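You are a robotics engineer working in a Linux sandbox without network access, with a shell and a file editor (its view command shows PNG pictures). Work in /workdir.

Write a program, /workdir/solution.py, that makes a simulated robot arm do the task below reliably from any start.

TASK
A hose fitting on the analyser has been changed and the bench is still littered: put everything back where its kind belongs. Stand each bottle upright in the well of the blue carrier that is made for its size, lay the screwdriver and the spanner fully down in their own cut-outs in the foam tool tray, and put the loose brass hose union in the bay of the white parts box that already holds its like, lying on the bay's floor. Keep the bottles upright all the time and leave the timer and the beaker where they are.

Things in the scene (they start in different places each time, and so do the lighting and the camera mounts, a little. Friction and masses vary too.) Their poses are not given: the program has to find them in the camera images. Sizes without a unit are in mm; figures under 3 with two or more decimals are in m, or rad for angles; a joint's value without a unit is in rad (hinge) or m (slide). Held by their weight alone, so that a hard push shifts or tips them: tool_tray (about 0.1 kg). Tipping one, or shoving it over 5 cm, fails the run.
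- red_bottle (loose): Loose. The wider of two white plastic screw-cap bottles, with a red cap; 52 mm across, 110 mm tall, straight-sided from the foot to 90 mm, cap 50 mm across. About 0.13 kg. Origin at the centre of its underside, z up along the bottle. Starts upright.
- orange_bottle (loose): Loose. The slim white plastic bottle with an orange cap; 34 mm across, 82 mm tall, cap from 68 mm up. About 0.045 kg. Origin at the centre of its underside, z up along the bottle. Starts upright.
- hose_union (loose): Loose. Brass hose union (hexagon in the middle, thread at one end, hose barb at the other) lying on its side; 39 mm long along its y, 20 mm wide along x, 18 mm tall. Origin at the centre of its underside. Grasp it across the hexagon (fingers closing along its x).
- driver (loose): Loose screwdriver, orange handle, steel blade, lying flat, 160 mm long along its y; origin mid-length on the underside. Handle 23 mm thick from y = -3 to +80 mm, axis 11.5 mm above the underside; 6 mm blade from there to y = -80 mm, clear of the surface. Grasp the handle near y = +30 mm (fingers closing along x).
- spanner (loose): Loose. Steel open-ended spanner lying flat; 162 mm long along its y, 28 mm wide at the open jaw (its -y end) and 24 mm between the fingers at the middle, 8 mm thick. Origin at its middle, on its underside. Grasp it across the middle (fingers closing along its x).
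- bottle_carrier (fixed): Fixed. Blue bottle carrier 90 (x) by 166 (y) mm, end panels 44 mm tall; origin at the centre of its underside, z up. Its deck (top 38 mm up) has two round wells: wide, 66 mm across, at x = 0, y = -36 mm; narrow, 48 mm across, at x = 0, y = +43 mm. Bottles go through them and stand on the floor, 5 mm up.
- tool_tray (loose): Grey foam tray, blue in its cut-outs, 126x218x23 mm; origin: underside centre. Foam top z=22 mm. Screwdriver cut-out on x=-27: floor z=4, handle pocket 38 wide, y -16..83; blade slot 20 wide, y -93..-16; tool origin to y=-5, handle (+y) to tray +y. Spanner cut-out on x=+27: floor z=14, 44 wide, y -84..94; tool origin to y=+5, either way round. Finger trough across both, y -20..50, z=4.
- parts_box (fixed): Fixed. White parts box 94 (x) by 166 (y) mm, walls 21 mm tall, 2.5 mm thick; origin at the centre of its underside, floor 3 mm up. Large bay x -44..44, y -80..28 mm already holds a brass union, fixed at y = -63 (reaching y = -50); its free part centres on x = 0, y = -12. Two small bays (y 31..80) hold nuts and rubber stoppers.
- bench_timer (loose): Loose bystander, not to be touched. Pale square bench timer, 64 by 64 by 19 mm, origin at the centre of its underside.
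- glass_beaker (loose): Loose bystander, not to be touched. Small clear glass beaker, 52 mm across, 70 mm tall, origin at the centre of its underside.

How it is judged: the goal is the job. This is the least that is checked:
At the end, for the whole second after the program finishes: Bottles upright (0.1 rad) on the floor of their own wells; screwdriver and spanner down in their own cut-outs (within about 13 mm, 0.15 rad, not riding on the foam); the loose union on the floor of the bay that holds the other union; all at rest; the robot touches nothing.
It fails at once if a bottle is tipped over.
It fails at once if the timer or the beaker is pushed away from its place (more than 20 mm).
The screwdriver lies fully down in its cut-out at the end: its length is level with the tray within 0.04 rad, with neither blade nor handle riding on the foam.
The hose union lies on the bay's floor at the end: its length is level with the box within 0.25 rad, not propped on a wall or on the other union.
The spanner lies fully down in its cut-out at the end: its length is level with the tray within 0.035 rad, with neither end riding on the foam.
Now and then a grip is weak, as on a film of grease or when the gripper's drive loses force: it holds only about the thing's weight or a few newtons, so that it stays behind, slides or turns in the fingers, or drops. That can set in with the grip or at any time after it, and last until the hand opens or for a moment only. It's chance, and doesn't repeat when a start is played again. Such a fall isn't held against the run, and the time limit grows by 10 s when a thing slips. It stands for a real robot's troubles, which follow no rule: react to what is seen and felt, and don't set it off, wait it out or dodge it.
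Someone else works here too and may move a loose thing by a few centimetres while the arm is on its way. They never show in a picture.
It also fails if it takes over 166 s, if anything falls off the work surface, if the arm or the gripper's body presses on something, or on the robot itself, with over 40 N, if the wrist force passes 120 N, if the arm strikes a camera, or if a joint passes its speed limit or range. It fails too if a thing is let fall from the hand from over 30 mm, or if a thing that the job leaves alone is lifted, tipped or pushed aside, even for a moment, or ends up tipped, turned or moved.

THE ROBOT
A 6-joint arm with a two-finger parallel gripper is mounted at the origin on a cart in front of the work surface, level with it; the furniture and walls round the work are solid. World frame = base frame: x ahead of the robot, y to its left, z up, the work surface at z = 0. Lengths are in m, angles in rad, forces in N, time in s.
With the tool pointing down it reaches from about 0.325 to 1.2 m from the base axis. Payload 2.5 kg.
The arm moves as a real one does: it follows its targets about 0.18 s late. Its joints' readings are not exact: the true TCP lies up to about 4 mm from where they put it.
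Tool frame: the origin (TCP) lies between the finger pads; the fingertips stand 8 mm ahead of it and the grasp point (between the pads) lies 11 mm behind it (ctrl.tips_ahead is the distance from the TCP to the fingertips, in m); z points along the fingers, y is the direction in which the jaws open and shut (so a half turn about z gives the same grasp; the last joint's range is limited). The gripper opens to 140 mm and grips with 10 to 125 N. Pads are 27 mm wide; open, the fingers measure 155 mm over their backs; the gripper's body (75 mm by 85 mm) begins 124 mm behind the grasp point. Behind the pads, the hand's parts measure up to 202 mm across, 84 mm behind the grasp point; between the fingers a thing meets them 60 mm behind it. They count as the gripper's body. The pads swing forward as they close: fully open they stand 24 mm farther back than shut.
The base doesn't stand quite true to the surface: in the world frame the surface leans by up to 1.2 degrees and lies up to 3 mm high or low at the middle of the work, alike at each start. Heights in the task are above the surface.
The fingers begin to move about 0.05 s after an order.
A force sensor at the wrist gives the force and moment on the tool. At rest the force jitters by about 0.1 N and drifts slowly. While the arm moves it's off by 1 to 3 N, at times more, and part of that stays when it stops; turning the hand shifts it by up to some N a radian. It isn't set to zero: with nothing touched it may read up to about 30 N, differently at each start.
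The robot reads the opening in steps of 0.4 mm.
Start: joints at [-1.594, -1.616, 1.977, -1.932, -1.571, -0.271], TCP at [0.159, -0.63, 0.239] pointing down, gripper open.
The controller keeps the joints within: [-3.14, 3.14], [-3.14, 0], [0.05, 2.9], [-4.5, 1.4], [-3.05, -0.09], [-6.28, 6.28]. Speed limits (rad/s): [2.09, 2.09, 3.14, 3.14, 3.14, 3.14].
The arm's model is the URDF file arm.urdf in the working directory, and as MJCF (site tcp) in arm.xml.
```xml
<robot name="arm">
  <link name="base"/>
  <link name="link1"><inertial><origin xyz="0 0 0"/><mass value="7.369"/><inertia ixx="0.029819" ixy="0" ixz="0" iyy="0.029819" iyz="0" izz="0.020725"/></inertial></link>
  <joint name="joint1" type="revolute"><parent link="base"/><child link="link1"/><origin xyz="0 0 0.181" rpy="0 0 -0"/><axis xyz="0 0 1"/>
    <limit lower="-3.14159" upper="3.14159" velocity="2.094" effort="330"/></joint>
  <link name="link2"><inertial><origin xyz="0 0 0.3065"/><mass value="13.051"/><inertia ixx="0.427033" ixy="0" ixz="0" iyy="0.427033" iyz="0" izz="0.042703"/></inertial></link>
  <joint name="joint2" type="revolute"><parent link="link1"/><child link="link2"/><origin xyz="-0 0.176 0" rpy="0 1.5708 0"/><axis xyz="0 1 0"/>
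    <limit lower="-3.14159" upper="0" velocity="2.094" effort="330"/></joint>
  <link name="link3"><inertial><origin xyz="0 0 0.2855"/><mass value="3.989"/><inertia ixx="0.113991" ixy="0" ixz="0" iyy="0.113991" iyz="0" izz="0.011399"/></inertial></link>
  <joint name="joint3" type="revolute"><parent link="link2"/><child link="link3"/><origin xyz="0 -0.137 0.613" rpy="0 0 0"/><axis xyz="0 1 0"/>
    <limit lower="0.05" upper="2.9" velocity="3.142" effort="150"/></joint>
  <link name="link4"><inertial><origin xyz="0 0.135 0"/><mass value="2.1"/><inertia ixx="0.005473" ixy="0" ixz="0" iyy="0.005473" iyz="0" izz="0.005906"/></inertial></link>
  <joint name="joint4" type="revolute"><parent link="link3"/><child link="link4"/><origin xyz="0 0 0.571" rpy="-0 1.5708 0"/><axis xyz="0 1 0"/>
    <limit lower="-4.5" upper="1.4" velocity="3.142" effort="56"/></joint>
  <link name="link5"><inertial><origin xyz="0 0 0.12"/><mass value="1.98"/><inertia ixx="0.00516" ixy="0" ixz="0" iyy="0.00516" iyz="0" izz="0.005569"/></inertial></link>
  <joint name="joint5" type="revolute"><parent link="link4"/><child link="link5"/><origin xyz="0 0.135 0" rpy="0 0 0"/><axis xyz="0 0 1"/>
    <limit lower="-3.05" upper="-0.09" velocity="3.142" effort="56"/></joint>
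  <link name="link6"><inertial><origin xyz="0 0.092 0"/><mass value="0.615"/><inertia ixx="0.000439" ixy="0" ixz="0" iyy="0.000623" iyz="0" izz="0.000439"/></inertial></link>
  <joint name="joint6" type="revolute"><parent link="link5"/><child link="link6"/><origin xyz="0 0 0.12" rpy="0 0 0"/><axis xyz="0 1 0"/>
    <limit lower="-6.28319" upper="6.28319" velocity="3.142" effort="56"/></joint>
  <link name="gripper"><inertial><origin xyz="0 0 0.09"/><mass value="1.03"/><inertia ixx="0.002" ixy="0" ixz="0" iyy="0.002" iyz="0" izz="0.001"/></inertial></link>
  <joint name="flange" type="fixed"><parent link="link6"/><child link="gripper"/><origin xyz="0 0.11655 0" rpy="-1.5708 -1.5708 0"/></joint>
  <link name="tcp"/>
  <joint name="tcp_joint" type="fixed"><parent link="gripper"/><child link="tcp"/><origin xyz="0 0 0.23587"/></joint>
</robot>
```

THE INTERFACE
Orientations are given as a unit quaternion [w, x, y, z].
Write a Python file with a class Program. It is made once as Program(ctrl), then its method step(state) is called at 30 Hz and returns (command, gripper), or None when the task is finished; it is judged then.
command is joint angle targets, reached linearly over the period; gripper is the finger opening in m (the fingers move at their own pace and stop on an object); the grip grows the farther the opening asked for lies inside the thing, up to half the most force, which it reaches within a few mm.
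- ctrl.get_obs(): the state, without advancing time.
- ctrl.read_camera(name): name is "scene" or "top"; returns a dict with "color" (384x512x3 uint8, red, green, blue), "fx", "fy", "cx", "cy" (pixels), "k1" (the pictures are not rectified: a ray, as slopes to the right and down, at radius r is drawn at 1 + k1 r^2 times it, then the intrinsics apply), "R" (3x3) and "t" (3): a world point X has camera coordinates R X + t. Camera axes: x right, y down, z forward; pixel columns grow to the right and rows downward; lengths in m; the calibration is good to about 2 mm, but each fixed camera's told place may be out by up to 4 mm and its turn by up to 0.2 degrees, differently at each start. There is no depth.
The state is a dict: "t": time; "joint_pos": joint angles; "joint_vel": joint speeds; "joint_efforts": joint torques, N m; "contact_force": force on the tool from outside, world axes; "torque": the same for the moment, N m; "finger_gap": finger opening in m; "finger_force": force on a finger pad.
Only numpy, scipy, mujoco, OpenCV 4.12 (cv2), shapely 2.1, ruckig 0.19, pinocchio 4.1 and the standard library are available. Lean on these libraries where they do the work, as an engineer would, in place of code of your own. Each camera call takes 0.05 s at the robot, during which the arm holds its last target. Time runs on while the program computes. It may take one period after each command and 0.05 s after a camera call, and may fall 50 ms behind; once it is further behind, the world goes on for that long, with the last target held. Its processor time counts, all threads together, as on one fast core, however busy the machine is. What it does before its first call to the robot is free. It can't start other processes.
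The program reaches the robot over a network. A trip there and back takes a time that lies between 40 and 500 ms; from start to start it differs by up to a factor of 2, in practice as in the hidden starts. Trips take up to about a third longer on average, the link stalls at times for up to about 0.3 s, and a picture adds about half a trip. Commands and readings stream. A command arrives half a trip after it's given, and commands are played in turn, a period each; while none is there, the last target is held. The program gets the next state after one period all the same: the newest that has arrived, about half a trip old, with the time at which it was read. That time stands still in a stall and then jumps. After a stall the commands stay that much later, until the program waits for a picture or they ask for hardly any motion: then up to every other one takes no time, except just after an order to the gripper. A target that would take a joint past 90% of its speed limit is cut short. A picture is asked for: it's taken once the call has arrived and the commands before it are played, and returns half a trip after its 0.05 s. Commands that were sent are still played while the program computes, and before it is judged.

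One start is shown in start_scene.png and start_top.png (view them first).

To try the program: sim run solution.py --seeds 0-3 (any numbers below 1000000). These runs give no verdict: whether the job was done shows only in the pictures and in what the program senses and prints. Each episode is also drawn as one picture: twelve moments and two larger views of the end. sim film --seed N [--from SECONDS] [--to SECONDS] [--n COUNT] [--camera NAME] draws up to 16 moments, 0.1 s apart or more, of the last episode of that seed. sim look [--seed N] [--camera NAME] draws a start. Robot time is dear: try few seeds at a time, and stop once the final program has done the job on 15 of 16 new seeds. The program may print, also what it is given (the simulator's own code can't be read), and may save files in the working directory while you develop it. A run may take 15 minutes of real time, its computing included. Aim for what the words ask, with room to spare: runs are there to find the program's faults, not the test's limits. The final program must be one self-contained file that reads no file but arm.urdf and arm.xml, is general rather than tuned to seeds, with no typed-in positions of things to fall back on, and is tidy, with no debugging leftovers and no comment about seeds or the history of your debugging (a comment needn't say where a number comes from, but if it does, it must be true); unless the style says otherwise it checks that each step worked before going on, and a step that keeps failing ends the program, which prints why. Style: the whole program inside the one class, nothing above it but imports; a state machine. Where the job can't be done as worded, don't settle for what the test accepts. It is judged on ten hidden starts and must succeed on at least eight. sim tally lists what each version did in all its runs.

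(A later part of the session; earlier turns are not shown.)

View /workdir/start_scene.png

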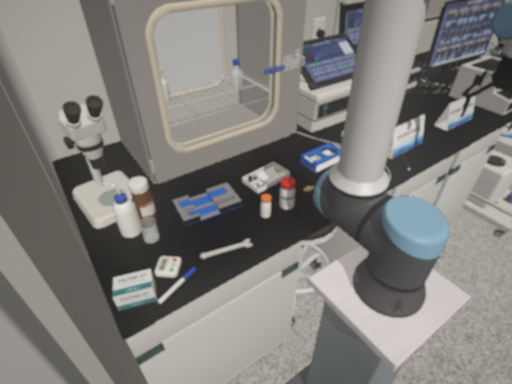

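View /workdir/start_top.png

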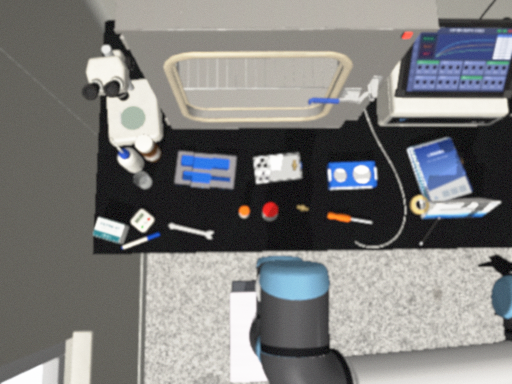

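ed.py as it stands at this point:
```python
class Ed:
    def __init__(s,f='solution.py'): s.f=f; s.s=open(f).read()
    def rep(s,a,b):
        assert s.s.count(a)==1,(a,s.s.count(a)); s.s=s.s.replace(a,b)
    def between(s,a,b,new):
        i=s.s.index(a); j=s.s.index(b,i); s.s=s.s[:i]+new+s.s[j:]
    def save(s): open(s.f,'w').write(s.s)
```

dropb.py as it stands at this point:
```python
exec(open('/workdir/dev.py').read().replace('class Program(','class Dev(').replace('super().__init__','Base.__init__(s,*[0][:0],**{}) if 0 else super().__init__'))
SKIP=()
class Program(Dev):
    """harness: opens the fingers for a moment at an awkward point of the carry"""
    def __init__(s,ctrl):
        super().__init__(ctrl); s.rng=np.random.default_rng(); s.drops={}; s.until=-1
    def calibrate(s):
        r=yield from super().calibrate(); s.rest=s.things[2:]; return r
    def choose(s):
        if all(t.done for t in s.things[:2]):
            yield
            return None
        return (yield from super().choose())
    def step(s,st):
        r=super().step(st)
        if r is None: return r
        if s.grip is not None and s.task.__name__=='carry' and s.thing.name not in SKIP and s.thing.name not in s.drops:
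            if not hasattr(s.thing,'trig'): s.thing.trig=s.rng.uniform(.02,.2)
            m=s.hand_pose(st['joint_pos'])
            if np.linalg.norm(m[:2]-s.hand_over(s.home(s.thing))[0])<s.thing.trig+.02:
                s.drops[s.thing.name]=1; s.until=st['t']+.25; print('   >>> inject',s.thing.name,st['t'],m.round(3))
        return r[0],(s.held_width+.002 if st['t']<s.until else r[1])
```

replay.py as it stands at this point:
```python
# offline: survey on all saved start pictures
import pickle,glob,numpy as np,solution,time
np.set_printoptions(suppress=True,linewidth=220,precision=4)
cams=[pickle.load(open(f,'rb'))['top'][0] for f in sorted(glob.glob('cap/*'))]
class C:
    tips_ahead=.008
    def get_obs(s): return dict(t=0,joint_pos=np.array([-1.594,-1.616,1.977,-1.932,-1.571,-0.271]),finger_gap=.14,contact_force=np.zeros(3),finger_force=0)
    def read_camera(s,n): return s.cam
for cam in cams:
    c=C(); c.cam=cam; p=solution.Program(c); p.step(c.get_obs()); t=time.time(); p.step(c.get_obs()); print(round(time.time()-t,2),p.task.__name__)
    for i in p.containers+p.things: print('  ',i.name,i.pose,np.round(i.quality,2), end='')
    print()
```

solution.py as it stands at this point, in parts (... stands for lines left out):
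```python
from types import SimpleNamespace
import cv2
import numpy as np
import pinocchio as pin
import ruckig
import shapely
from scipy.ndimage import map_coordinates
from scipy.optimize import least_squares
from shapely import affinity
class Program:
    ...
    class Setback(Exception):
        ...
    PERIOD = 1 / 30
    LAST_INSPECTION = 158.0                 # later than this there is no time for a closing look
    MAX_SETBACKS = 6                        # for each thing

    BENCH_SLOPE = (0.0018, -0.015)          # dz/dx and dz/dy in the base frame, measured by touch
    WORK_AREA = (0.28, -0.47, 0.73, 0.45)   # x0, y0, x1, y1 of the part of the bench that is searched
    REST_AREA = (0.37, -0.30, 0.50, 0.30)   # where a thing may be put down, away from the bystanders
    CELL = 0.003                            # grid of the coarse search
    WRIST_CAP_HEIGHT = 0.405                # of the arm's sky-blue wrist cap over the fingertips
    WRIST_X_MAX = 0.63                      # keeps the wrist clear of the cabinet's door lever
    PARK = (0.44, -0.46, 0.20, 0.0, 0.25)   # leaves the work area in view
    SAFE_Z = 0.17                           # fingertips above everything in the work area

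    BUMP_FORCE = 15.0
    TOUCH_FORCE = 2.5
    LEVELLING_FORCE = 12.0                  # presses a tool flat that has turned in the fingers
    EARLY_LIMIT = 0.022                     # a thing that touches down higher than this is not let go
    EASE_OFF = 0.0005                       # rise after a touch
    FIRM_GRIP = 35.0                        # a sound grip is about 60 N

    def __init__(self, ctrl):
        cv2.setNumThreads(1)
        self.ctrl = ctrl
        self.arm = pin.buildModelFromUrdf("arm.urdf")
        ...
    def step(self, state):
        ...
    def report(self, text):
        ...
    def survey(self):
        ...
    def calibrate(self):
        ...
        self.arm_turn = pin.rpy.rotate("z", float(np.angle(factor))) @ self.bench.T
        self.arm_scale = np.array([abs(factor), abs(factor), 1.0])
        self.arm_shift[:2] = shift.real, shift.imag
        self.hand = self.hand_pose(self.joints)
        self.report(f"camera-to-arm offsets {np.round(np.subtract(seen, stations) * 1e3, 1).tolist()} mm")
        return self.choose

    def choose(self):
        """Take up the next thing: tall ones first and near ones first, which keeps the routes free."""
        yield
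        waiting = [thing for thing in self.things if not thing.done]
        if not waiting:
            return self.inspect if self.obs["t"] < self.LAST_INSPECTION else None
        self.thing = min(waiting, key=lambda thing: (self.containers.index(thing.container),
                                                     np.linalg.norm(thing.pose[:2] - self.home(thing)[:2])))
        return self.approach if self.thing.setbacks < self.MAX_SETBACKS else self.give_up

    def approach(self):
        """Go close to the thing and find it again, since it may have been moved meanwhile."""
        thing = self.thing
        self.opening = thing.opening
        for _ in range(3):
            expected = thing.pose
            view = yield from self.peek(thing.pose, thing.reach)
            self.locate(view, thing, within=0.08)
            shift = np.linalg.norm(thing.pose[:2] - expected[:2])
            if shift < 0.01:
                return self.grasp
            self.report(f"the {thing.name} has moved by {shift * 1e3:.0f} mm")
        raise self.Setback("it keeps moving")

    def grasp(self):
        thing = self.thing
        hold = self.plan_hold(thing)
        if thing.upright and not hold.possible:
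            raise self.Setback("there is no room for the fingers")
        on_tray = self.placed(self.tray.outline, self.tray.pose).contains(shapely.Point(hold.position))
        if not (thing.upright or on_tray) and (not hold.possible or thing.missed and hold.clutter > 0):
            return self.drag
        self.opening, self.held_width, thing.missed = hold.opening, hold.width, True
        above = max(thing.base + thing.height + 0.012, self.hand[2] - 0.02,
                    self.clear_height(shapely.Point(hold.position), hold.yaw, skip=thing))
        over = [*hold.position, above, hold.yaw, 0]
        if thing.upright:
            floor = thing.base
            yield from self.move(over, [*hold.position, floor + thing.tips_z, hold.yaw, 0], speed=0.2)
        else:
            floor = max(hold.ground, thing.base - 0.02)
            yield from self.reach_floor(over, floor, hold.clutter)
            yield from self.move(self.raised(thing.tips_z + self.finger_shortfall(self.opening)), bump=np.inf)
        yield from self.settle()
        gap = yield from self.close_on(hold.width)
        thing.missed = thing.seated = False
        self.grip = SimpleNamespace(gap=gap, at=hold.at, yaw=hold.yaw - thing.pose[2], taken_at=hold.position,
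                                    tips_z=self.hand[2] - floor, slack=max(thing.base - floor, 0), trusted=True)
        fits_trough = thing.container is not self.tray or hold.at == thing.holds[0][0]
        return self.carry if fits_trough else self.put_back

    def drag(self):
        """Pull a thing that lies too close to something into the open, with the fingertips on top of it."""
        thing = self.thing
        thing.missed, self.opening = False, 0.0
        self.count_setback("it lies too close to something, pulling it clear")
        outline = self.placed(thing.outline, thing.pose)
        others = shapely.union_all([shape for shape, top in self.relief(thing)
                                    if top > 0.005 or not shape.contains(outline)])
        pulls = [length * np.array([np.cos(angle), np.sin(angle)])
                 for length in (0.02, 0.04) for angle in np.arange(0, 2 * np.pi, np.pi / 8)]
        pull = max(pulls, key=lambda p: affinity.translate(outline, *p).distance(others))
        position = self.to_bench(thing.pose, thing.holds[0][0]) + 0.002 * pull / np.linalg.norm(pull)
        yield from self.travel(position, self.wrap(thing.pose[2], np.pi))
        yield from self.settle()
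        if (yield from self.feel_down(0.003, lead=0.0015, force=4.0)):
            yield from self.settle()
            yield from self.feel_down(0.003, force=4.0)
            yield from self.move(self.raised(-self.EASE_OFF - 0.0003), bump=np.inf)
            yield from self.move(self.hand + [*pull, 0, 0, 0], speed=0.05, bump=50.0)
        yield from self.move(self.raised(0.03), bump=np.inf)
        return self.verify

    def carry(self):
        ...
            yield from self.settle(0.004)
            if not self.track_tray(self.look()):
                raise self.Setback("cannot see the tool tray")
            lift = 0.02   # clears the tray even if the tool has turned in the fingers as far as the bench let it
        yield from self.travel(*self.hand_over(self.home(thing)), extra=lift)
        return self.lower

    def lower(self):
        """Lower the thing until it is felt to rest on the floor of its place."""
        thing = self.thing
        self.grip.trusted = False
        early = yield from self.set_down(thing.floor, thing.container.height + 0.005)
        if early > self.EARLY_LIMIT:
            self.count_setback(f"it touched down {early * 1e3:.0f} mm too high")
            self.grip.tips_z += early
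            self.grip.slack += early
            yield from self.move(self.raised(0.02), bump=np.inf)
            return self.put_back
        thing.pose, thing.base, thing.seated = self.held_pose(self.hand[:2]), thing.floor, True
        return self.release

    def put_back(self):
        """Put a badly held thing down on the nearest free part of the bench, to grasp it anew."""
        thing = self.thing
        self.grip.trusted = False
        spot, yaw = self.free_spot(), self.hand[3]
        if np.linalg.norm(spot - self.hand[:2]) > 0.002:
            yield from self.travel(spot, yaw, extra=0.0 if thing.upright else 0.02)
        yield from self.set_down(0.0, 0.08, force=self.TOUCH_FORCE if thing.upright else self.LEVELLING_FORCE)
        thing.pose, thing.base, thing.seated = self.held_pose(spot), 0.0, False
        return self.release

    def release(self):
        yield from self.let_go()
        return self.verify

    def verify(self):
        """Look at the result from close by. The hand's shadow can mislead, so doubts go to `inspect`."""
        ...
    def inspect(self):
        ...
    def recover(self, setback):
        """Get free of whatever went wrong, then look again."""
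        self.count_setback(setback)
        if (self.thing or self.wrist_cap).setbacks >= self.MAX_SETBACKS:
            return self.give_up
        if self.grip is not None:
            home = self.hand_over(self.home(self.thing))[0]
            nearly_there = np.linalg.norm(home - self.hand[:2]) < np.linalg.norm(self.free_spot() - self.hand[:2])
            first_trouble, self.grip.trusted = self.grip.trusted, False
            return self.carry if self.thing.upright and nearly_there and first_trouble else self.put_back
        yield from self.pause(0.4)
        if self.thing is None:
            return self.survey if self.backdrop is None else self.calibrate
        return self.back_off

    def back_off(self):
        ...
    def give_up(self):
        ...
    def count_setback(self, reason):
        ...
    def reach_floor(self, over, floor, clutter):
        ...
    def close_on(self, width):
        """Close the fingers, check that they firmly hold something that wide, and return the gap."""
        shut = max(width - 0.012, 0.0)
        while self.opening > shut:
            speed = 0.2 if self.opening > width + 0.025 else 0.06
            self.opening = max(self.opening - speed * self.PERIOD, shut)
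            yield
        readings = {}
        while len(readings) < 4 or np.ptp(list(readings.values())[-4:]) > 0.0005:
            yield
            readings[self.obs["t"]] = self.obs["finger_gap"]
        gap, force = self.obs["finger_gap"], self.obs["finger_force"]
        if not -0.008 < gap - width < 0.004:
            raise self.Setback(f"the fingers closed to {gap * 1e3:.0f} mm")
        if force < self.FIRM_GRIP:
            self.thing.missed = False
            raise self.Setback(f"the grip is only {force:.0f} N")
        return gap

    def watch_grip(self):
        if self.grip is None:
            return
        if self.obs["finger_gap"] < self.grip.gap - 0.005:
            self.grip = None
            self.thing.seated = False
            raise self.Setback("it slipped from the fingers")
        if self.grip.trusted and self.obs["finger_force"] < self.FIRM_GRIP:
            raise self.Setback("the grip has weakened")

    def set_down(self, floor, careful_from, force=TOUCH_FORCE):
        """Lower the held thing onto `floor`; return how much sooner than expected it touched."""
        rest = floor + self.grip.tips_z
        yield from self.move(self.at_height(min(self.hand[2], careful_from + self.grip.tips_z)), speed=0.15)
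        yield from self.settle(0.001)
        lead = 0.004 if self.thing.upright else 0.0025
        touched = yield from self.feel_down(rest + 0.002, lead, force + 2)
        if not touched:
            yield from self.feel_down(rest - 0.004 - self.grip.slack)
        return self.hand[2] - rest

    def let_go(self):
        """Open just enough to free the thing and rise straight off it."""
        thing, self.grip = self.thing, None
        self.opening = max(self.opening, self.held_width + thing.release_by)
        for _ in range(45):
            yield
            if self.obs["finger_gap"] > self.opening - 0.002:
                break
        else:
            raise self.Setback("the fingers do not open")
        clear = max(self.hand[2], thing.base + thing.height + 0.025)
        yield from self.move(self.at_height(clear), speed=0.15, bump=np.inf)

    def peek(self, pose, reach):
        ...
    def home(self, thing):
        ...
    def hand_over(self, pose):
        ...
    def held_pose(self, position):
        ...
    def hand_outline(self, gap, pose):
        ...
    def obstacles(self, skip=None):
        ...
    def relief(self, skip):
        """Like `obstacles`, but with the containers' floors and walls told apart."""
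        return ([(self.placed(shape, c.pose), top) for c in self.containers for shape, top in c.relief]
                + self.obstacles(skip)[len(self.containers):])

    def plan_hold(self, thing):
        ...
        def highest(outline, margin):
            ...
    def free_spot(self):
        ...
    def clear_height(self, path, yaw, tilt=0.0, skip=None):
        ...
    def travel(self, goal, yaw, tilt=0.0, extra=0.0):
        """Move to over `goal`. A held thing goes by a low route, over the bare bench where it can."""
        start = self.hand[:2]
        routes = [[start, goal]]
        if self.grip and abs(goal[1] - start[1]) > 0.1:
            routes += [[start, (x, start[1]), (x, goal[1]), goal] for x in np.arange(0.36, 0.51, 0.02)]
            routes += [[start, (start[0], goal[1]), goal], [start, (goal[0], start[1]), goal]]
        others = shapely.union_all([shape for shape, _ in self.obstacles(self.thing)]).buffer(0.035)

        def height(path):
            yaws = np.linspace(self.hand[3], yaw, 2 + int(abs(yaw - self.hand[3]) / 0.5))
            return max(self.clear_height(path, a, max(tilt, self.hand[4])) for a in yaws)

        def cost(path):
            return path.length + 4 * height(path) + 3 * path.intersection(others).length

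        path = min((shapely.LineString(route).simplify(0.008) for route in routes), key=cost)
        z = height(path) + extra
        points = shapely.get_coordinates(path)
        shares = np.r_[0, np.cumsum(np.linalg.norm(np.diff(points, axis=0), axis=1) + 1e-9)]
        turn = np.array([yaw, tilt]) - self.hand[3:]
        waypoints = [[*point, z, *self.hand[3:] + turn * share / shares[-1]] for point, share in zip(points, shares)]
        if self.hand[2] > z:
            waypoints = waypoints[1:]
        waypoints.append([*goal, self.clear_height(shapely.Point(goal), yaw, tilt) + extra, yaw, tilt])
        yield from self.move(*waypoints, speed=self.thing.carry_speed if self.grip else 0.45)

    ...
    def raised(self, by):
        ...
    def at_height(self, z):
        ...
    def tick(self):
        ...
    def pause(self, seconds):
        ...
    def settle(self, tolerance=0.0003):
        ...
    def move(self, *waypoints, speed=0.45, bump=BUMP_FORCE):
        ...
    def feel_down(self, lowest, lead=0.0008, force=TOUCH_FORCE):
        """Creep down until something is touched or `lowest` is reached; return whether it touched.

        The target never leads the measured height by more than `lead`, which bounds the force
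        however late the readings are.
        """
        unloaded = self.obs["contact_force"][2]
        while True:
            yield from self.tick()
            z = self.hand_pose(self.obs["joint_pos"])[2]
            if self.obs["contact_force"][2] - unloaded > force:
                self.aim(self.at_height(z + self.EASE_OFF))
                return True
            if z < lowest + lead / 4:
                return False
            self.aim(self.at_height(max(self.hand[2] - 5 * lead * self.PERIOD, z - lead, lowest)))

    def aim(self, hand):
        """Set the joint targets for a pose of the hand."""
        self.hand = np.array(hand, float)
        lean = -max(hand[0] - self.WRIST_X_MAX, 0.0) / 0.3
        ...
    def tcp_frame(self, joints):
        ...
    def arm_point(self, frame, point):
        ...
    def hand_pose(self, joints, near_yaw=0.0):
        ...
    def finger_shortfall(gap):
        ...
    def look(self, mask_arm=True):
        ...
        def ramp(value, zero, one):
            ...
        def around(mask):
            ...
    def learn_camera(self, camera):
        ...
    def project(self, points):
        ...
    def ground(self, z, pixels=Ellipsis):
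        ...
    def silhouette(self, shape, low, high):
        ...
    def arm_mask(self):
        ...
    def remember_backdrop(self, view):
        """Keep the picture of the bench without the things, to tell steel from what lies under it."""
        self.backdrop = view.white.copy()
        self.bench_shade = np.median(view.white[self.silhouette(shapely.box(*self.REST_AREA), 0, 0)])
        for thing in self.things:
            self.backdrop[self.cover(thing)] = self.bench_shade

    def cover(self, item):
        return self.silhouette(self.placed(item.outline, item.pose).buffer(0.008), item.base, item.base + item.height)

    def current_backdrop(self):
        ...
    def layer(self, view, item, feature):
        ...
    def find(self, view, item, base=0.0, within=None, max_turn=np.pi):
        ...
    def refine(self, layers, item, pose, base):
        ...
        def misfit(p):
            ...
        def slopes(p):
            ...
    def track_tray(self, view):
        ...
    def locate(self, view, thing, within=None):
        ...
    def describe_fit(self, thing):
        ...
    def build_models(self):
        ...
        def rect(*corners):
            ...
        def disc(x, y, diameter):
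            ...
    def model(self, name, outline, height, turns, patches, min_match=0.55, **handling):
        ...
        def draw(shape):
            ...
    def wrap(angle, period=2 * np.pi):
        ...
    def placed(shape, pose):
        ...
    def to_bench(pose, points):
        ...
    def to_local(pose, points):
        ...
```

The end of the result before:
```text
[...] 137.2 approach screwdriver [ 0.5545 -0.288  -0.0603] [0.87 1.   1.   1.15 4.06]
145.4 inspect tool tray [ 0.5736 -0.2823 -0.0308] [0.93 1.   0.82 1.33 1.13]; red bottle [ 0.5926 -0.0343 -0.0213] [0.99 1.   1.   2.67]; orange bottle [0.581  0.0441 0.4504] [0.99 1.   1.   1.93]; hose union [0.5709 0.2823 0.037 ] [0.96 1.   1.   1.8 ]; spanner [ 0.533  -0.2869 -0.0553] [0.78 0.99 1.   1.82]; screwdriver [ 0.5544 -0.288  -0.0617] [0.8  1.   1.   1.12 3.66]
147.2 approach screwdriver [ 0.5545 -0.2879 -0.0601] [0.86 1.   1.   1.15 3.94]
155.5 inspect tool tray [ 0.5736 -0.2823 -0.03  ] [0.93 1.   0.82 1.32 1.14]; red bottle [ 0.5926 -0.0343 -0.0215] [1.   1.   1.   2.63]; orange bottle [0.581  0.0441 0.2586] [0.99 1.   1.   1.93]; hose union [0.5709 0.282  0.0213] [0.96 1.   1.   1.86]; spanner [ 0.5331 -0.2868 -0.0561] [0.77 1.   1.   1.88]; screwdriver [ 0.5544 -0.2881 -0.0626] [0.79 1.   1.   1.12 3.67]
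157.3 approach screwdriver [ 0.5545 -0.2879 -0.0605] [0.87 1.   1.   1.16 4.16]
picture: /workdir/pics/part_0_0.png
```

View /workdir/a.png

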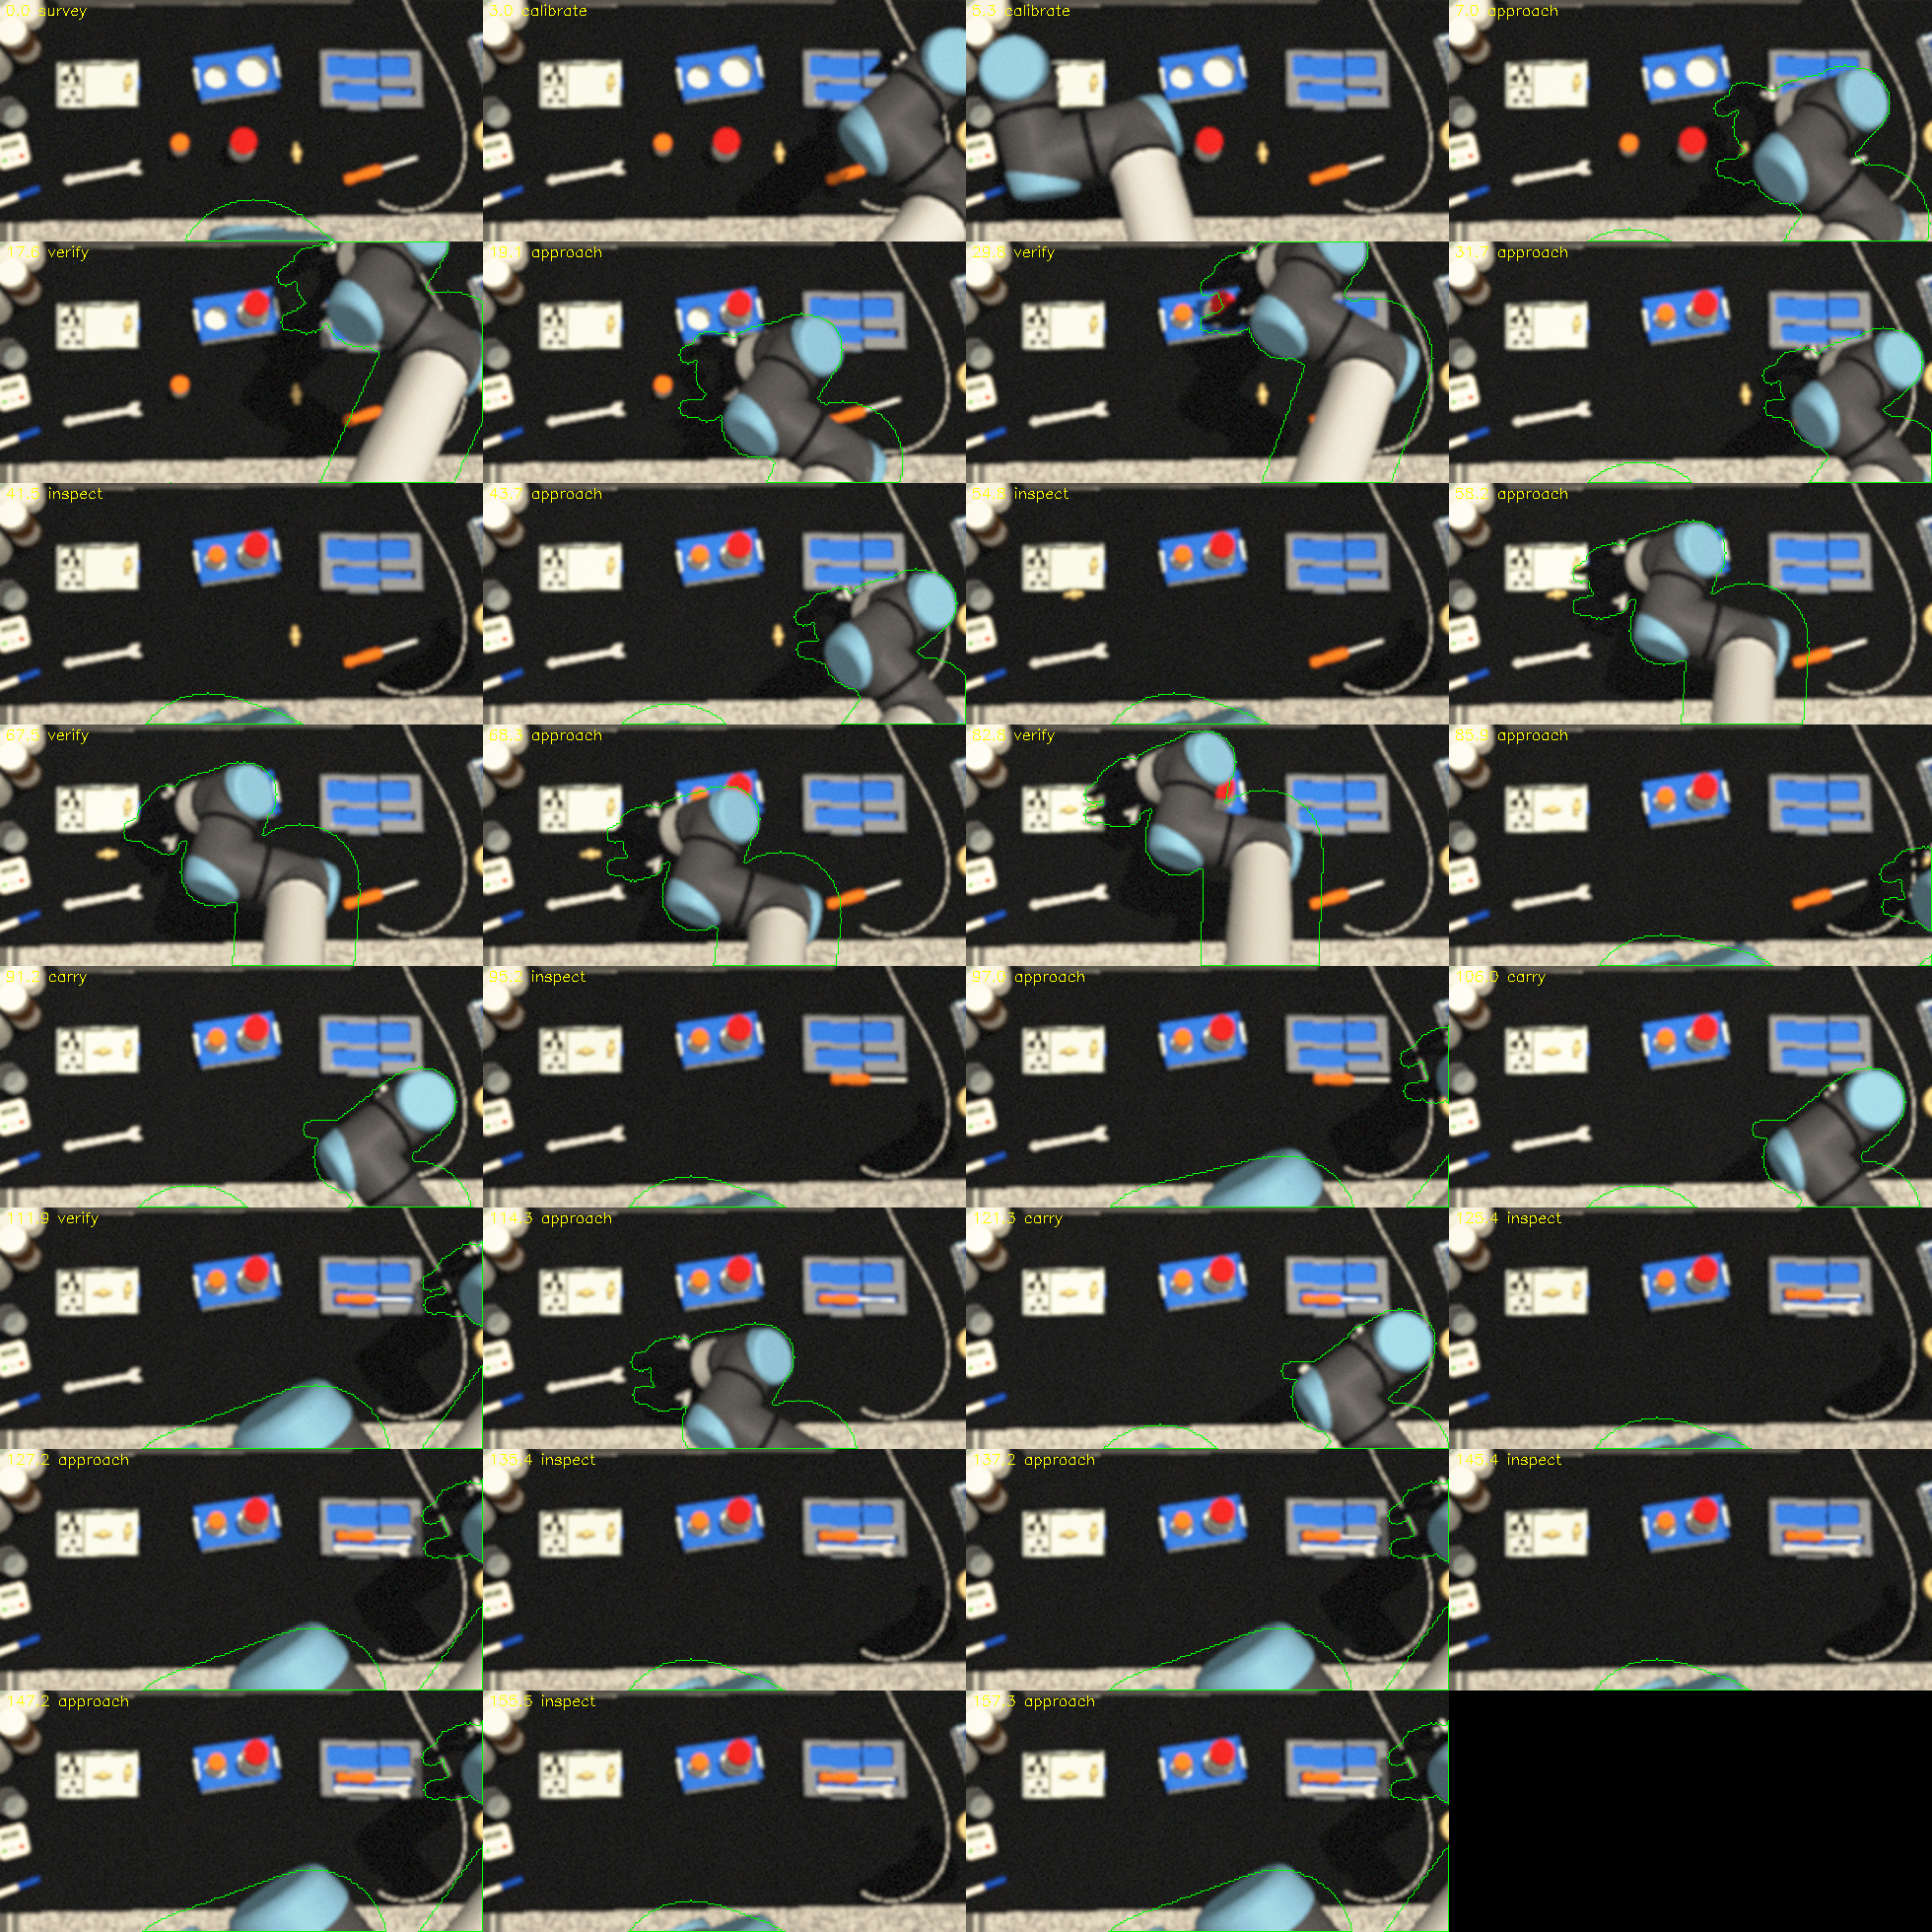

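```bash
cd /workdir; python3 - <<'E'
from ed import Ed
e=Ed()
e.between("    def choose","    def approach",'''    def choose(self):
        """Take up the next thing: graspable, tall and near ones first, which keeps the routes free."""
        yield
        waiting = [thing for thing in self.things if not thing.done]
        if not waiting:
            return self.inspect if self.obs["t"] < self.LAST_INSPECTION else None
        self.thing = min(waiting, key=lambda thing: (
            self.containers.index(thing.container), -thing.base, not self.plan_hold(thing).possible,
            np.linalg.norm(thing.pose[:2] - self.home(thing)[:2])))
        return self.approach if self.thing.setbacks < self.MAX_SETBACKS else self.give_up

''')
e.rep('''        gap = yield from self.close_on(hold.width)
        thing.missed = thing.seated = False
''','''        gap = yield from self.close_on(hold.width)
        thing.missed = thing.seated = False
        if self.obs["finger_force"] < self.FIRM_GRIP:
            self.count_setback(f"the grip is only {self.obs['finger_force']:.0f} N")
            return self.release
''')
e.between("        readings = {}","    def watch_grip",'''        readings = {}
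        for _ in range(60):
            yield
            readings[self.obs["t"]] = self.obs["finger_gap"]
            if len(readings) >= 4 and np.ptp(list(readings.values())[-4:]) < 0.0005:
                break
        gap = self.obs["finger_gap"]
        if not -0.008 < gap - width < 0.004:
            raise self.Setback(f"the fingers closed to {gap * 1e3:.0f} mm")
        return gap

''')
e.rep("check that they firmly hold something that wide","check that they stop on something that wide")
e.between("    def watch_grip","    def let_go",'''    def watch_grip(self):
        """Break off, going no lower, if the held thing is gone or a grip that was sound weakens."""
        if self.grip is None:
            return
        if self.obs["finger_gap"] < self.grip.gap - 0.005:
            self.grip, trouble = None, "it slipped from the fingers"
        elif self.grip.trusted and self.obs["finger_force"] < self.FIRM_GRIP:
            trouble = "the grip has weakened"
        else:
            return
        self.aim(self.at_height(max(self.hand[2], self.hand_pose(self.obs["joint_pos"])[2])))
        raise self.Setback(trouble)

    def set_down(self, floor, rim, force=TOUCH_FORCE):
        """Lower the held thing onto `floor`, by feel from `rim`; return how much too soon it touched."""
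        rest, above_rim = floor + self.grip.tips_z, rim + 0.005 + self.grip.tips_z
        if self.grip.trusted and self.hand[2] > above_rim + 0.015:
            yield from self.move(self.at_height(above_rim), speed=0.15)
        self.grip.trusted = False
        yield from self.settle(0.001)
        lead = 0.004 if self.thing.upright else 0.0025
        touched = yield from self.feel_down(rest + 0.002, lead, force + 2)
        if not touched:
            yield from self.feel_down(rest - 0.004 - self.grip.slack)
        return self.hand[2] - rest

''')
e.between("    def lower(self)","    def release",'''    def lower(self):
        """Lower the thing until it is felt to rest on the floor of its place."""
        thing = self.thing
        early = yield from self.set_down(thing.floor, thing.container.height)
        if early > self.EARLY_LIMIT:
            self.count_setback(f"it touched down {early * 1e3:.0f} mm too high")
            self.grip.tips_z += early
            self.grip.slack += early
            return self.put_back
        thing.pose, thing.base, thing.seated = self.held_pose(self.hand[:2]), thing.floor, True
        return self.release

    def put_back(self):
        """Put a badly held thing down on the nearest free part of the bench, to grasp it anew."""
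        thing, spot = self.thing, self.free_spot()
        if np.linalg.norm(spot - self.hand[:2]) > 0.002:
            if not self.grip.trusted and self.obs["finger_force"] > self.FIRM_GRIP:
                yield from self.move(self.raised(self.MAX_SLIDE), speed=0.15, bump=np.inf)
                yield from self.settle(0.004)
            yield from self.travel(spot, self.hand[3])
        yield from self.set_down(0.0, 0.005, self.TOUCH_FORCE if thing.upright else self.LEVELLING_FORCE)
        thing.pose, thing.base = self.held_pose(spot), 0.0
        return self.release

''')
e.rep("    EASE_OFF = ","    MAX_SLIDE = 0.04                        # how much lower a thing may hang after a weak grip\n    EASE_OFF = ")
e.rep('''            return self.carry if self.thing.upright and nearly_there and first_trouble else self.put_back
''','''            weak = self.obs["finger_force"] < self.FIRM_GRIP
            return self.carry if self.thing.upright and nearly_there and first_trouble and weak else self.put_back
''')
e.rep('''        z = height(path) + extra
''','''        z, final = height(path) + extra, self.clear_height(shapely.Point(goal), yaw, tilt) + extra
        if self.grip and not self.grip.trusted:
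            z = final = max(z, self.hand[2])
''')
e.rep("waypoints.append([*goal, self.clear_height(shapely.Point(goal), yaw, tilt) + extra, yaw, tilt])","waypoints.append([*goal, final, yaw, tilt])")
e.between('        unloaded = self.obs["contact_force"][2]\n',"    def aim",'''        unloaded = self.obs["contact_force"][2]
        last_z, last_moved = np.inf, self.obs["t"]
        while True:
            yield from self.tick()
            z = self.hand_pose(self.obs["joint_pos"])[2]
            if z < last_z - 0.0003:
                last_z, last_moved = z, self.obs["t"]
            if self.obs["contact_force"][2] - unloaded > force or self.obs["t"] - last_moved > 1.2:
                self.aim(self.at_height(z + self.EASE_OFF))
                return True
            if z < lowest + lead / 4:
                return False
            self.aim(self.at_height(max(self.hand[2] - 5 * lead * self.PERIOD, z - lead, lowest)))

''')
e.rep('''                + self.obstacles(skip)[len(self.containers):])''','''                + self.obstacles(skip)[len(self.containers):] + [(self.litter, self.LITTER_HEIGHT)])''')
e.rep("but with the containers' floors and walls told apart.","but with the containers' floors and walls told apart, and with the litter.")
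e.rep("    CELL = 0.003 ","    LITTER_HEIGHT = 0.02                    # assumed for whatever else is seen lying on the bench\n    CELL = 0.003 ")
e.rep('''            self.backdrop[self.cover(thing)] = self.bench_shade
''','''            self.backdrop[self.cover(thing)] = self.bench_shade
        litter = (self.backdrop > self.bench_shade + 0.15) & self.silhouette(shapely.box(*self.WORK_AREA), 0, 0)
        for container in self.containers:
            litter &= ~self.cover(container)
        self.litter = shapely.union_all(shapely.buffer(shapely.points(self.ground(0.005, litter)), 0.003, quad_segs=2))
''')
e.rep('''"""Keep the picture of the bench without the things, to tell steel from what lies under it."""''','''"""Keep the picture without the things, to tell steel from what is under it, and note the litter."""''')
e.rep("                                    if top > 0.005 or not shape.contains(outline)])","                                    if top > 0.005 or not shape.contains(outline)])")
e.save()
s=open('replay.py').read()
s=s[:s.index("    for i in p.containers")]+'''    t=time.time();print([(t.name[:6],round(h.ground,3),round(h.clutter,3),h.opening,h.at) for t in p.things for h in [p.plan_hold(t)]],round(time.time()-t,2), [round(p.placed(t.outline,t.pose).distance(p.litter),3) for t in p.things[3:]])\n'''
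s=s.replace("for cam in cams:","cams+=[pickle.load(open(f,'rb'))[0]['top'] for f in sorted(glob.glob('cap2/*'))][:0]\nfor cam in cams:")
open('replay.py','w').write(s)
E
python3 replay.py; sim run dropb.py --seeds 1-5 | grep -v -E "weak (T|F)|drawn"
```

```text
1.18 calibrate
[('red bo', 0.0, 0.0, 0.11, (0, 0)), ('orange', 0.0, 0.0, 0.095, (0, 0)), ('hose u', 0.0, 0.0, 0.06, (0, 0)), ('spanne', 0.0, 0.0, 0.06, (0, 0)), ('screwd', 0.0, 0.0, 0.06, (0, 0.03))] 0.03 [0.072, 0.051]
1.2 calibrate
[('red bo', 0.0, 0.0, 0.11, (0, 0)), ('orange', 0.0, 0.0, 0.095, (0, 0)), ('hose u', 0.0, 0.0, 0.06, (0, 0)), ('spanne', 0.0, 0.0, 0.06, (0, 0)), ('screwd', 0.0, 0.0, 0.06, (0, 0.03))] 0.03 [0.045, 0.055]
1.21 calibrate
[('red bo', 0.0, 0.0, 0.11, (0, 0)), ('orange', 0.0, 0.0, 0.095, (0, 0)), ('hose u', 0.0, 0.0, 0.06, (0, 0)), ('spanne', 0.0, 0.0, 0.06, (0, 0)), ('screwd', 0.0, 0.0, 0.06, (0, 0.03))] 0.03 [0.064, 0.046]
1.26 calibrate
[('red bo', 0.0, 0.0, 0.11, (0, 0)), ('orange', 0.0, 0.0, 0.095, (0, 0)), ('hose u', 0.0, 0.0, 0.06, (0, 0)), ('spanne', 0.0, 0.0, 0.06, (0, 0)), ('screwd', 0.0, 0.0, 0.06, (0, 0.03))] 0.04 [0.059, 0.036]
1.12 calibrate
[('red bo', 0.0, 0.0, 0.11, (0, 0)), ('orange', 0.0, 0.0, 0.095, (0, 0)), ('hose u', 0.0, 0.0, 0.06, (0, 0)), ('spanne', 0.0, 0.0, 0.06, (0, 0)), ('screwd', 0.0, 0.0, 0.06, (0, 0.03))] 0.03 [0.054, 0.055]
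1.22 calibrate
[('red bo', 0.0, 0.0, 0.11, (0, 0)), ('orange', 0.0, 0.0, 0.095, (0, 0)), ('hose u', 0.0, 0.0, 0.06, (0, 0)), ('spanne', 0.0, 0.0, 0.06, (0, 0)), ('screwd', 0.0, 0.0, 0.06, (0, 0.03))] 0.03 [0.062, 0.056]
1.2 calibrate
[('red bo', 0.0, 0.0, 0.11, (0, 0)), ('orange', 0.0, 0.0, 0.095, (0, 0)), ('hose u', 0.0, 0.0, 0.06, (0, 0)), ('spanne', 0.0, 0.0, 0.06, (0, 0)), ('screwd', 0.0, 0.0, 0.06, (0, 0.03))] 0.03 [0.092, 0.044]
1.21 calibrate
[('red bo', 0.0, 0.0, 0.11, (0, 0)), ('orange', 0.0, 0.0, 0.095, (0, 0)), ('hose u', 0.0, 0.0, 0.06, (0, 0)), ('spanne', 0.0, 0.0, 0.06, (0, 0)), ('screwd', 0.0, 0.0, 0.06, (0, 0.03))] 0.03 [0.041, 0.051]
seed 1: ran (54.03 s, 1.78 s of it while the program computed)
  peaks (forces smoothed over 0.04 s; joint_speed as a share of its limit): {'wrist_N': 30.26, 'joint_speed': 0.7}
  printed:
    log 398726654
       5.3 s  camera-to-arm offsets [[-4.1, 5.0], [-4.1, 2.1]] mm
       >>> inject red bottle 10.775 [ 0.458 -0.009  0.111  0.132 -0.   ]
      10.9 s  red bottle: the grip has weakened
      11.2 s  red bottle: it slipped from the fingers
      19.8 s  red bottle: the grip has weakened
         [early 21.6]
         [early 1.1]
      35.0 s  the red bottle is in place, off by (2.4, -0.4) mm, 0.00 rad
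      39.5 s  orange bottle: the grip has weakened
         [early -4.0]
       >>> inject orange bottle 47.3083 [ 0.459  0.108  0.104  0.132 -0.   ]
      47.4 s  orange bottle: the grip has weakened
      47.7 s  orange bottle: it slipped from the fingers
      51.2 s  orange bottle: cannot see the orange bottle standing upright
      51.9 s  orange bottle: cannot see the orange bottle standing upright
      52.5 s  orange bottle: cannot see the orange bottle standing upright
      52.7 s  giving up: the step above failed 6 times
seed 2: ran (65.63 s, 2.19 s of it while the program computed)
  peaks (forces smoothed over 0.04 s; joint_speed as a share of its limit): {'wrist_N': 11.5, 'joint_speed': 0.7}; upsets: ['red_bottle was moved 19 mm at 4.0 s']
  printed:
    log 523467013
       5.3 s  camera-to-arm offsets [[1.2, 3.0], [1.1, 2.2]] mm
       7.0 s  the red bottle has moved by 19 mm
      10.6 s  red bottle: the grip has weakened
         [early 0.7]
       >>> inject red bottle 20.8417 [ 0.501  0.091  0.112 -0.123  0.   ]
      21.0 s  red bottle: the grip has weakened
      21.3 s  red bottle: it slipped from the fingers
         [early 1.3]
      38.6 s  the red bottle is in place, off by (-0.3, 0.2) mm, 0.00 rad
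       >>> inject orange bottle 45.425 [ 0.48   0.114  0.105 -0.123  0.   ]
      45.6 s  orange bottle: the grip has weakened
      45.9 s  orange bottle: it slipped from the fingers
         [early 1.1]
      64.1 s  the orange bottle is in place, off by (-0.1, -0.1) mm, 0.00 rad
seed 3: ran (72.66 s, 1.14 s of it while the program computed)
  peaks (forces smoothed over 0.04 s; joint_speed as a share of its limit): {'wrist_N': 30.3, 'joint_speed': 0.61}; upsets: ['red_bottle was moved 25 mm at 4.0 s']
  printed:
    log 532174199
       5.3 s  camera-to-arm offsets [[-0.5, -1.9], [-2.0, -2.5]] mm
      10.2 s  orange bottle: the grip has weakened
         [early -4.0]
      17.5 s  orange bottle: the grip has weakened
         [early 4.1]
       >>> inject orange bottle 26.8667 [ 0.461 -0.138  0.043  0.022 -0.   ]
      27.0 s  orange bottle: the grip has weakened
         [early 3.4]
         [early 0.9]
      41.8 s  the orange bottle is in place, off by (-0.7, -1.5) mm, 0.00 rad
      43.3 s  the red bottle has moved by 25 mm
       >>> inject red bottle 49.75 [ 0.486 -0.043  0.112  0.022  0.   ]
      49.9 s  red bottle: the grip has weakened
      50.1 s  red bottle: bumped into something with 32 N
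         [early 26.0]
         [early 1.0]
      71.1 s  the red bottle is in place, off by (1.4, -0.6) mm, 0.00 rad
seed 4: ran (64.4 s, 1.04 s of it while the program computed)
  peaks (forces smoothed over 0.04 s; joint_speed as a share of its limit): {'wrist_N': 13.07, 'joint_speed': 0.6}
  printed:
    log 396137192
       5.3 s  camera-to-arm offsets [[-7.6, 3.3], [-6.0, -0.8]] mm
       >>> inject red bottle 9.85 [ 0.432  0.146  0.05  -0.13  -0.   ]
       9.9 s  red bottle: the grip has weakened
         [early 0.5]
         [early 1.2]
      24.4 s  the red bottle is in place, off by (-1.1, 0.1) mm, 0.00 rad
       >>> inject orange bottle 32.5083 [ 0.533  0.307  0.105 -0.13  -0.   ]
      32.6 s  orange bottle: the grip has weakened
         [early 56.8]
      33.3 s  orange bottle: it touched down 57 mm too high
         [early -29.0]
         [early 1.0]
      62.9 s  the orange bottle is in place, off by (0.5, -0.6) mm, 0.00 rad
seed 5: ran (62.42 s, 1.02 s of it while the program computed)
  peaks (forces smoothed over 0.04 s; joint_speed as a share of its limit): {'wrist_N': 23.01, 'joint_speed': 0.64}
  printed:
    log 448936087
       5.4 s  camera-to-arm offsets [[-3.7, 1.4], [-3.0, -1.8]] mm
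       >>> inject orange bottle 10.2083 [ 0.421 -0.111  0.043 -0.068 -0.   ]
      10.3 s  orange bottle: the grip has weakened
         [early 3.4]
         [early 0.9]
      24.0 s  the orange bottle is in place, off by (0.8, -0.3) mm, 0.00 rad
       >>> inject red bottle 31.0833 [ 0.476 -0.273  0.112 -0.069  0.   ]
      31.2 s  red bottle: the grip has weakened
         [early 55.2]
      32.2 s  red bottle: it touched down 55 mm too high
         [early -26.9]
         [early 1.1]
      60.9 s  the red bottle is in place, off by (2.5, -0.6) mm, 0.00 rad
5 run
```

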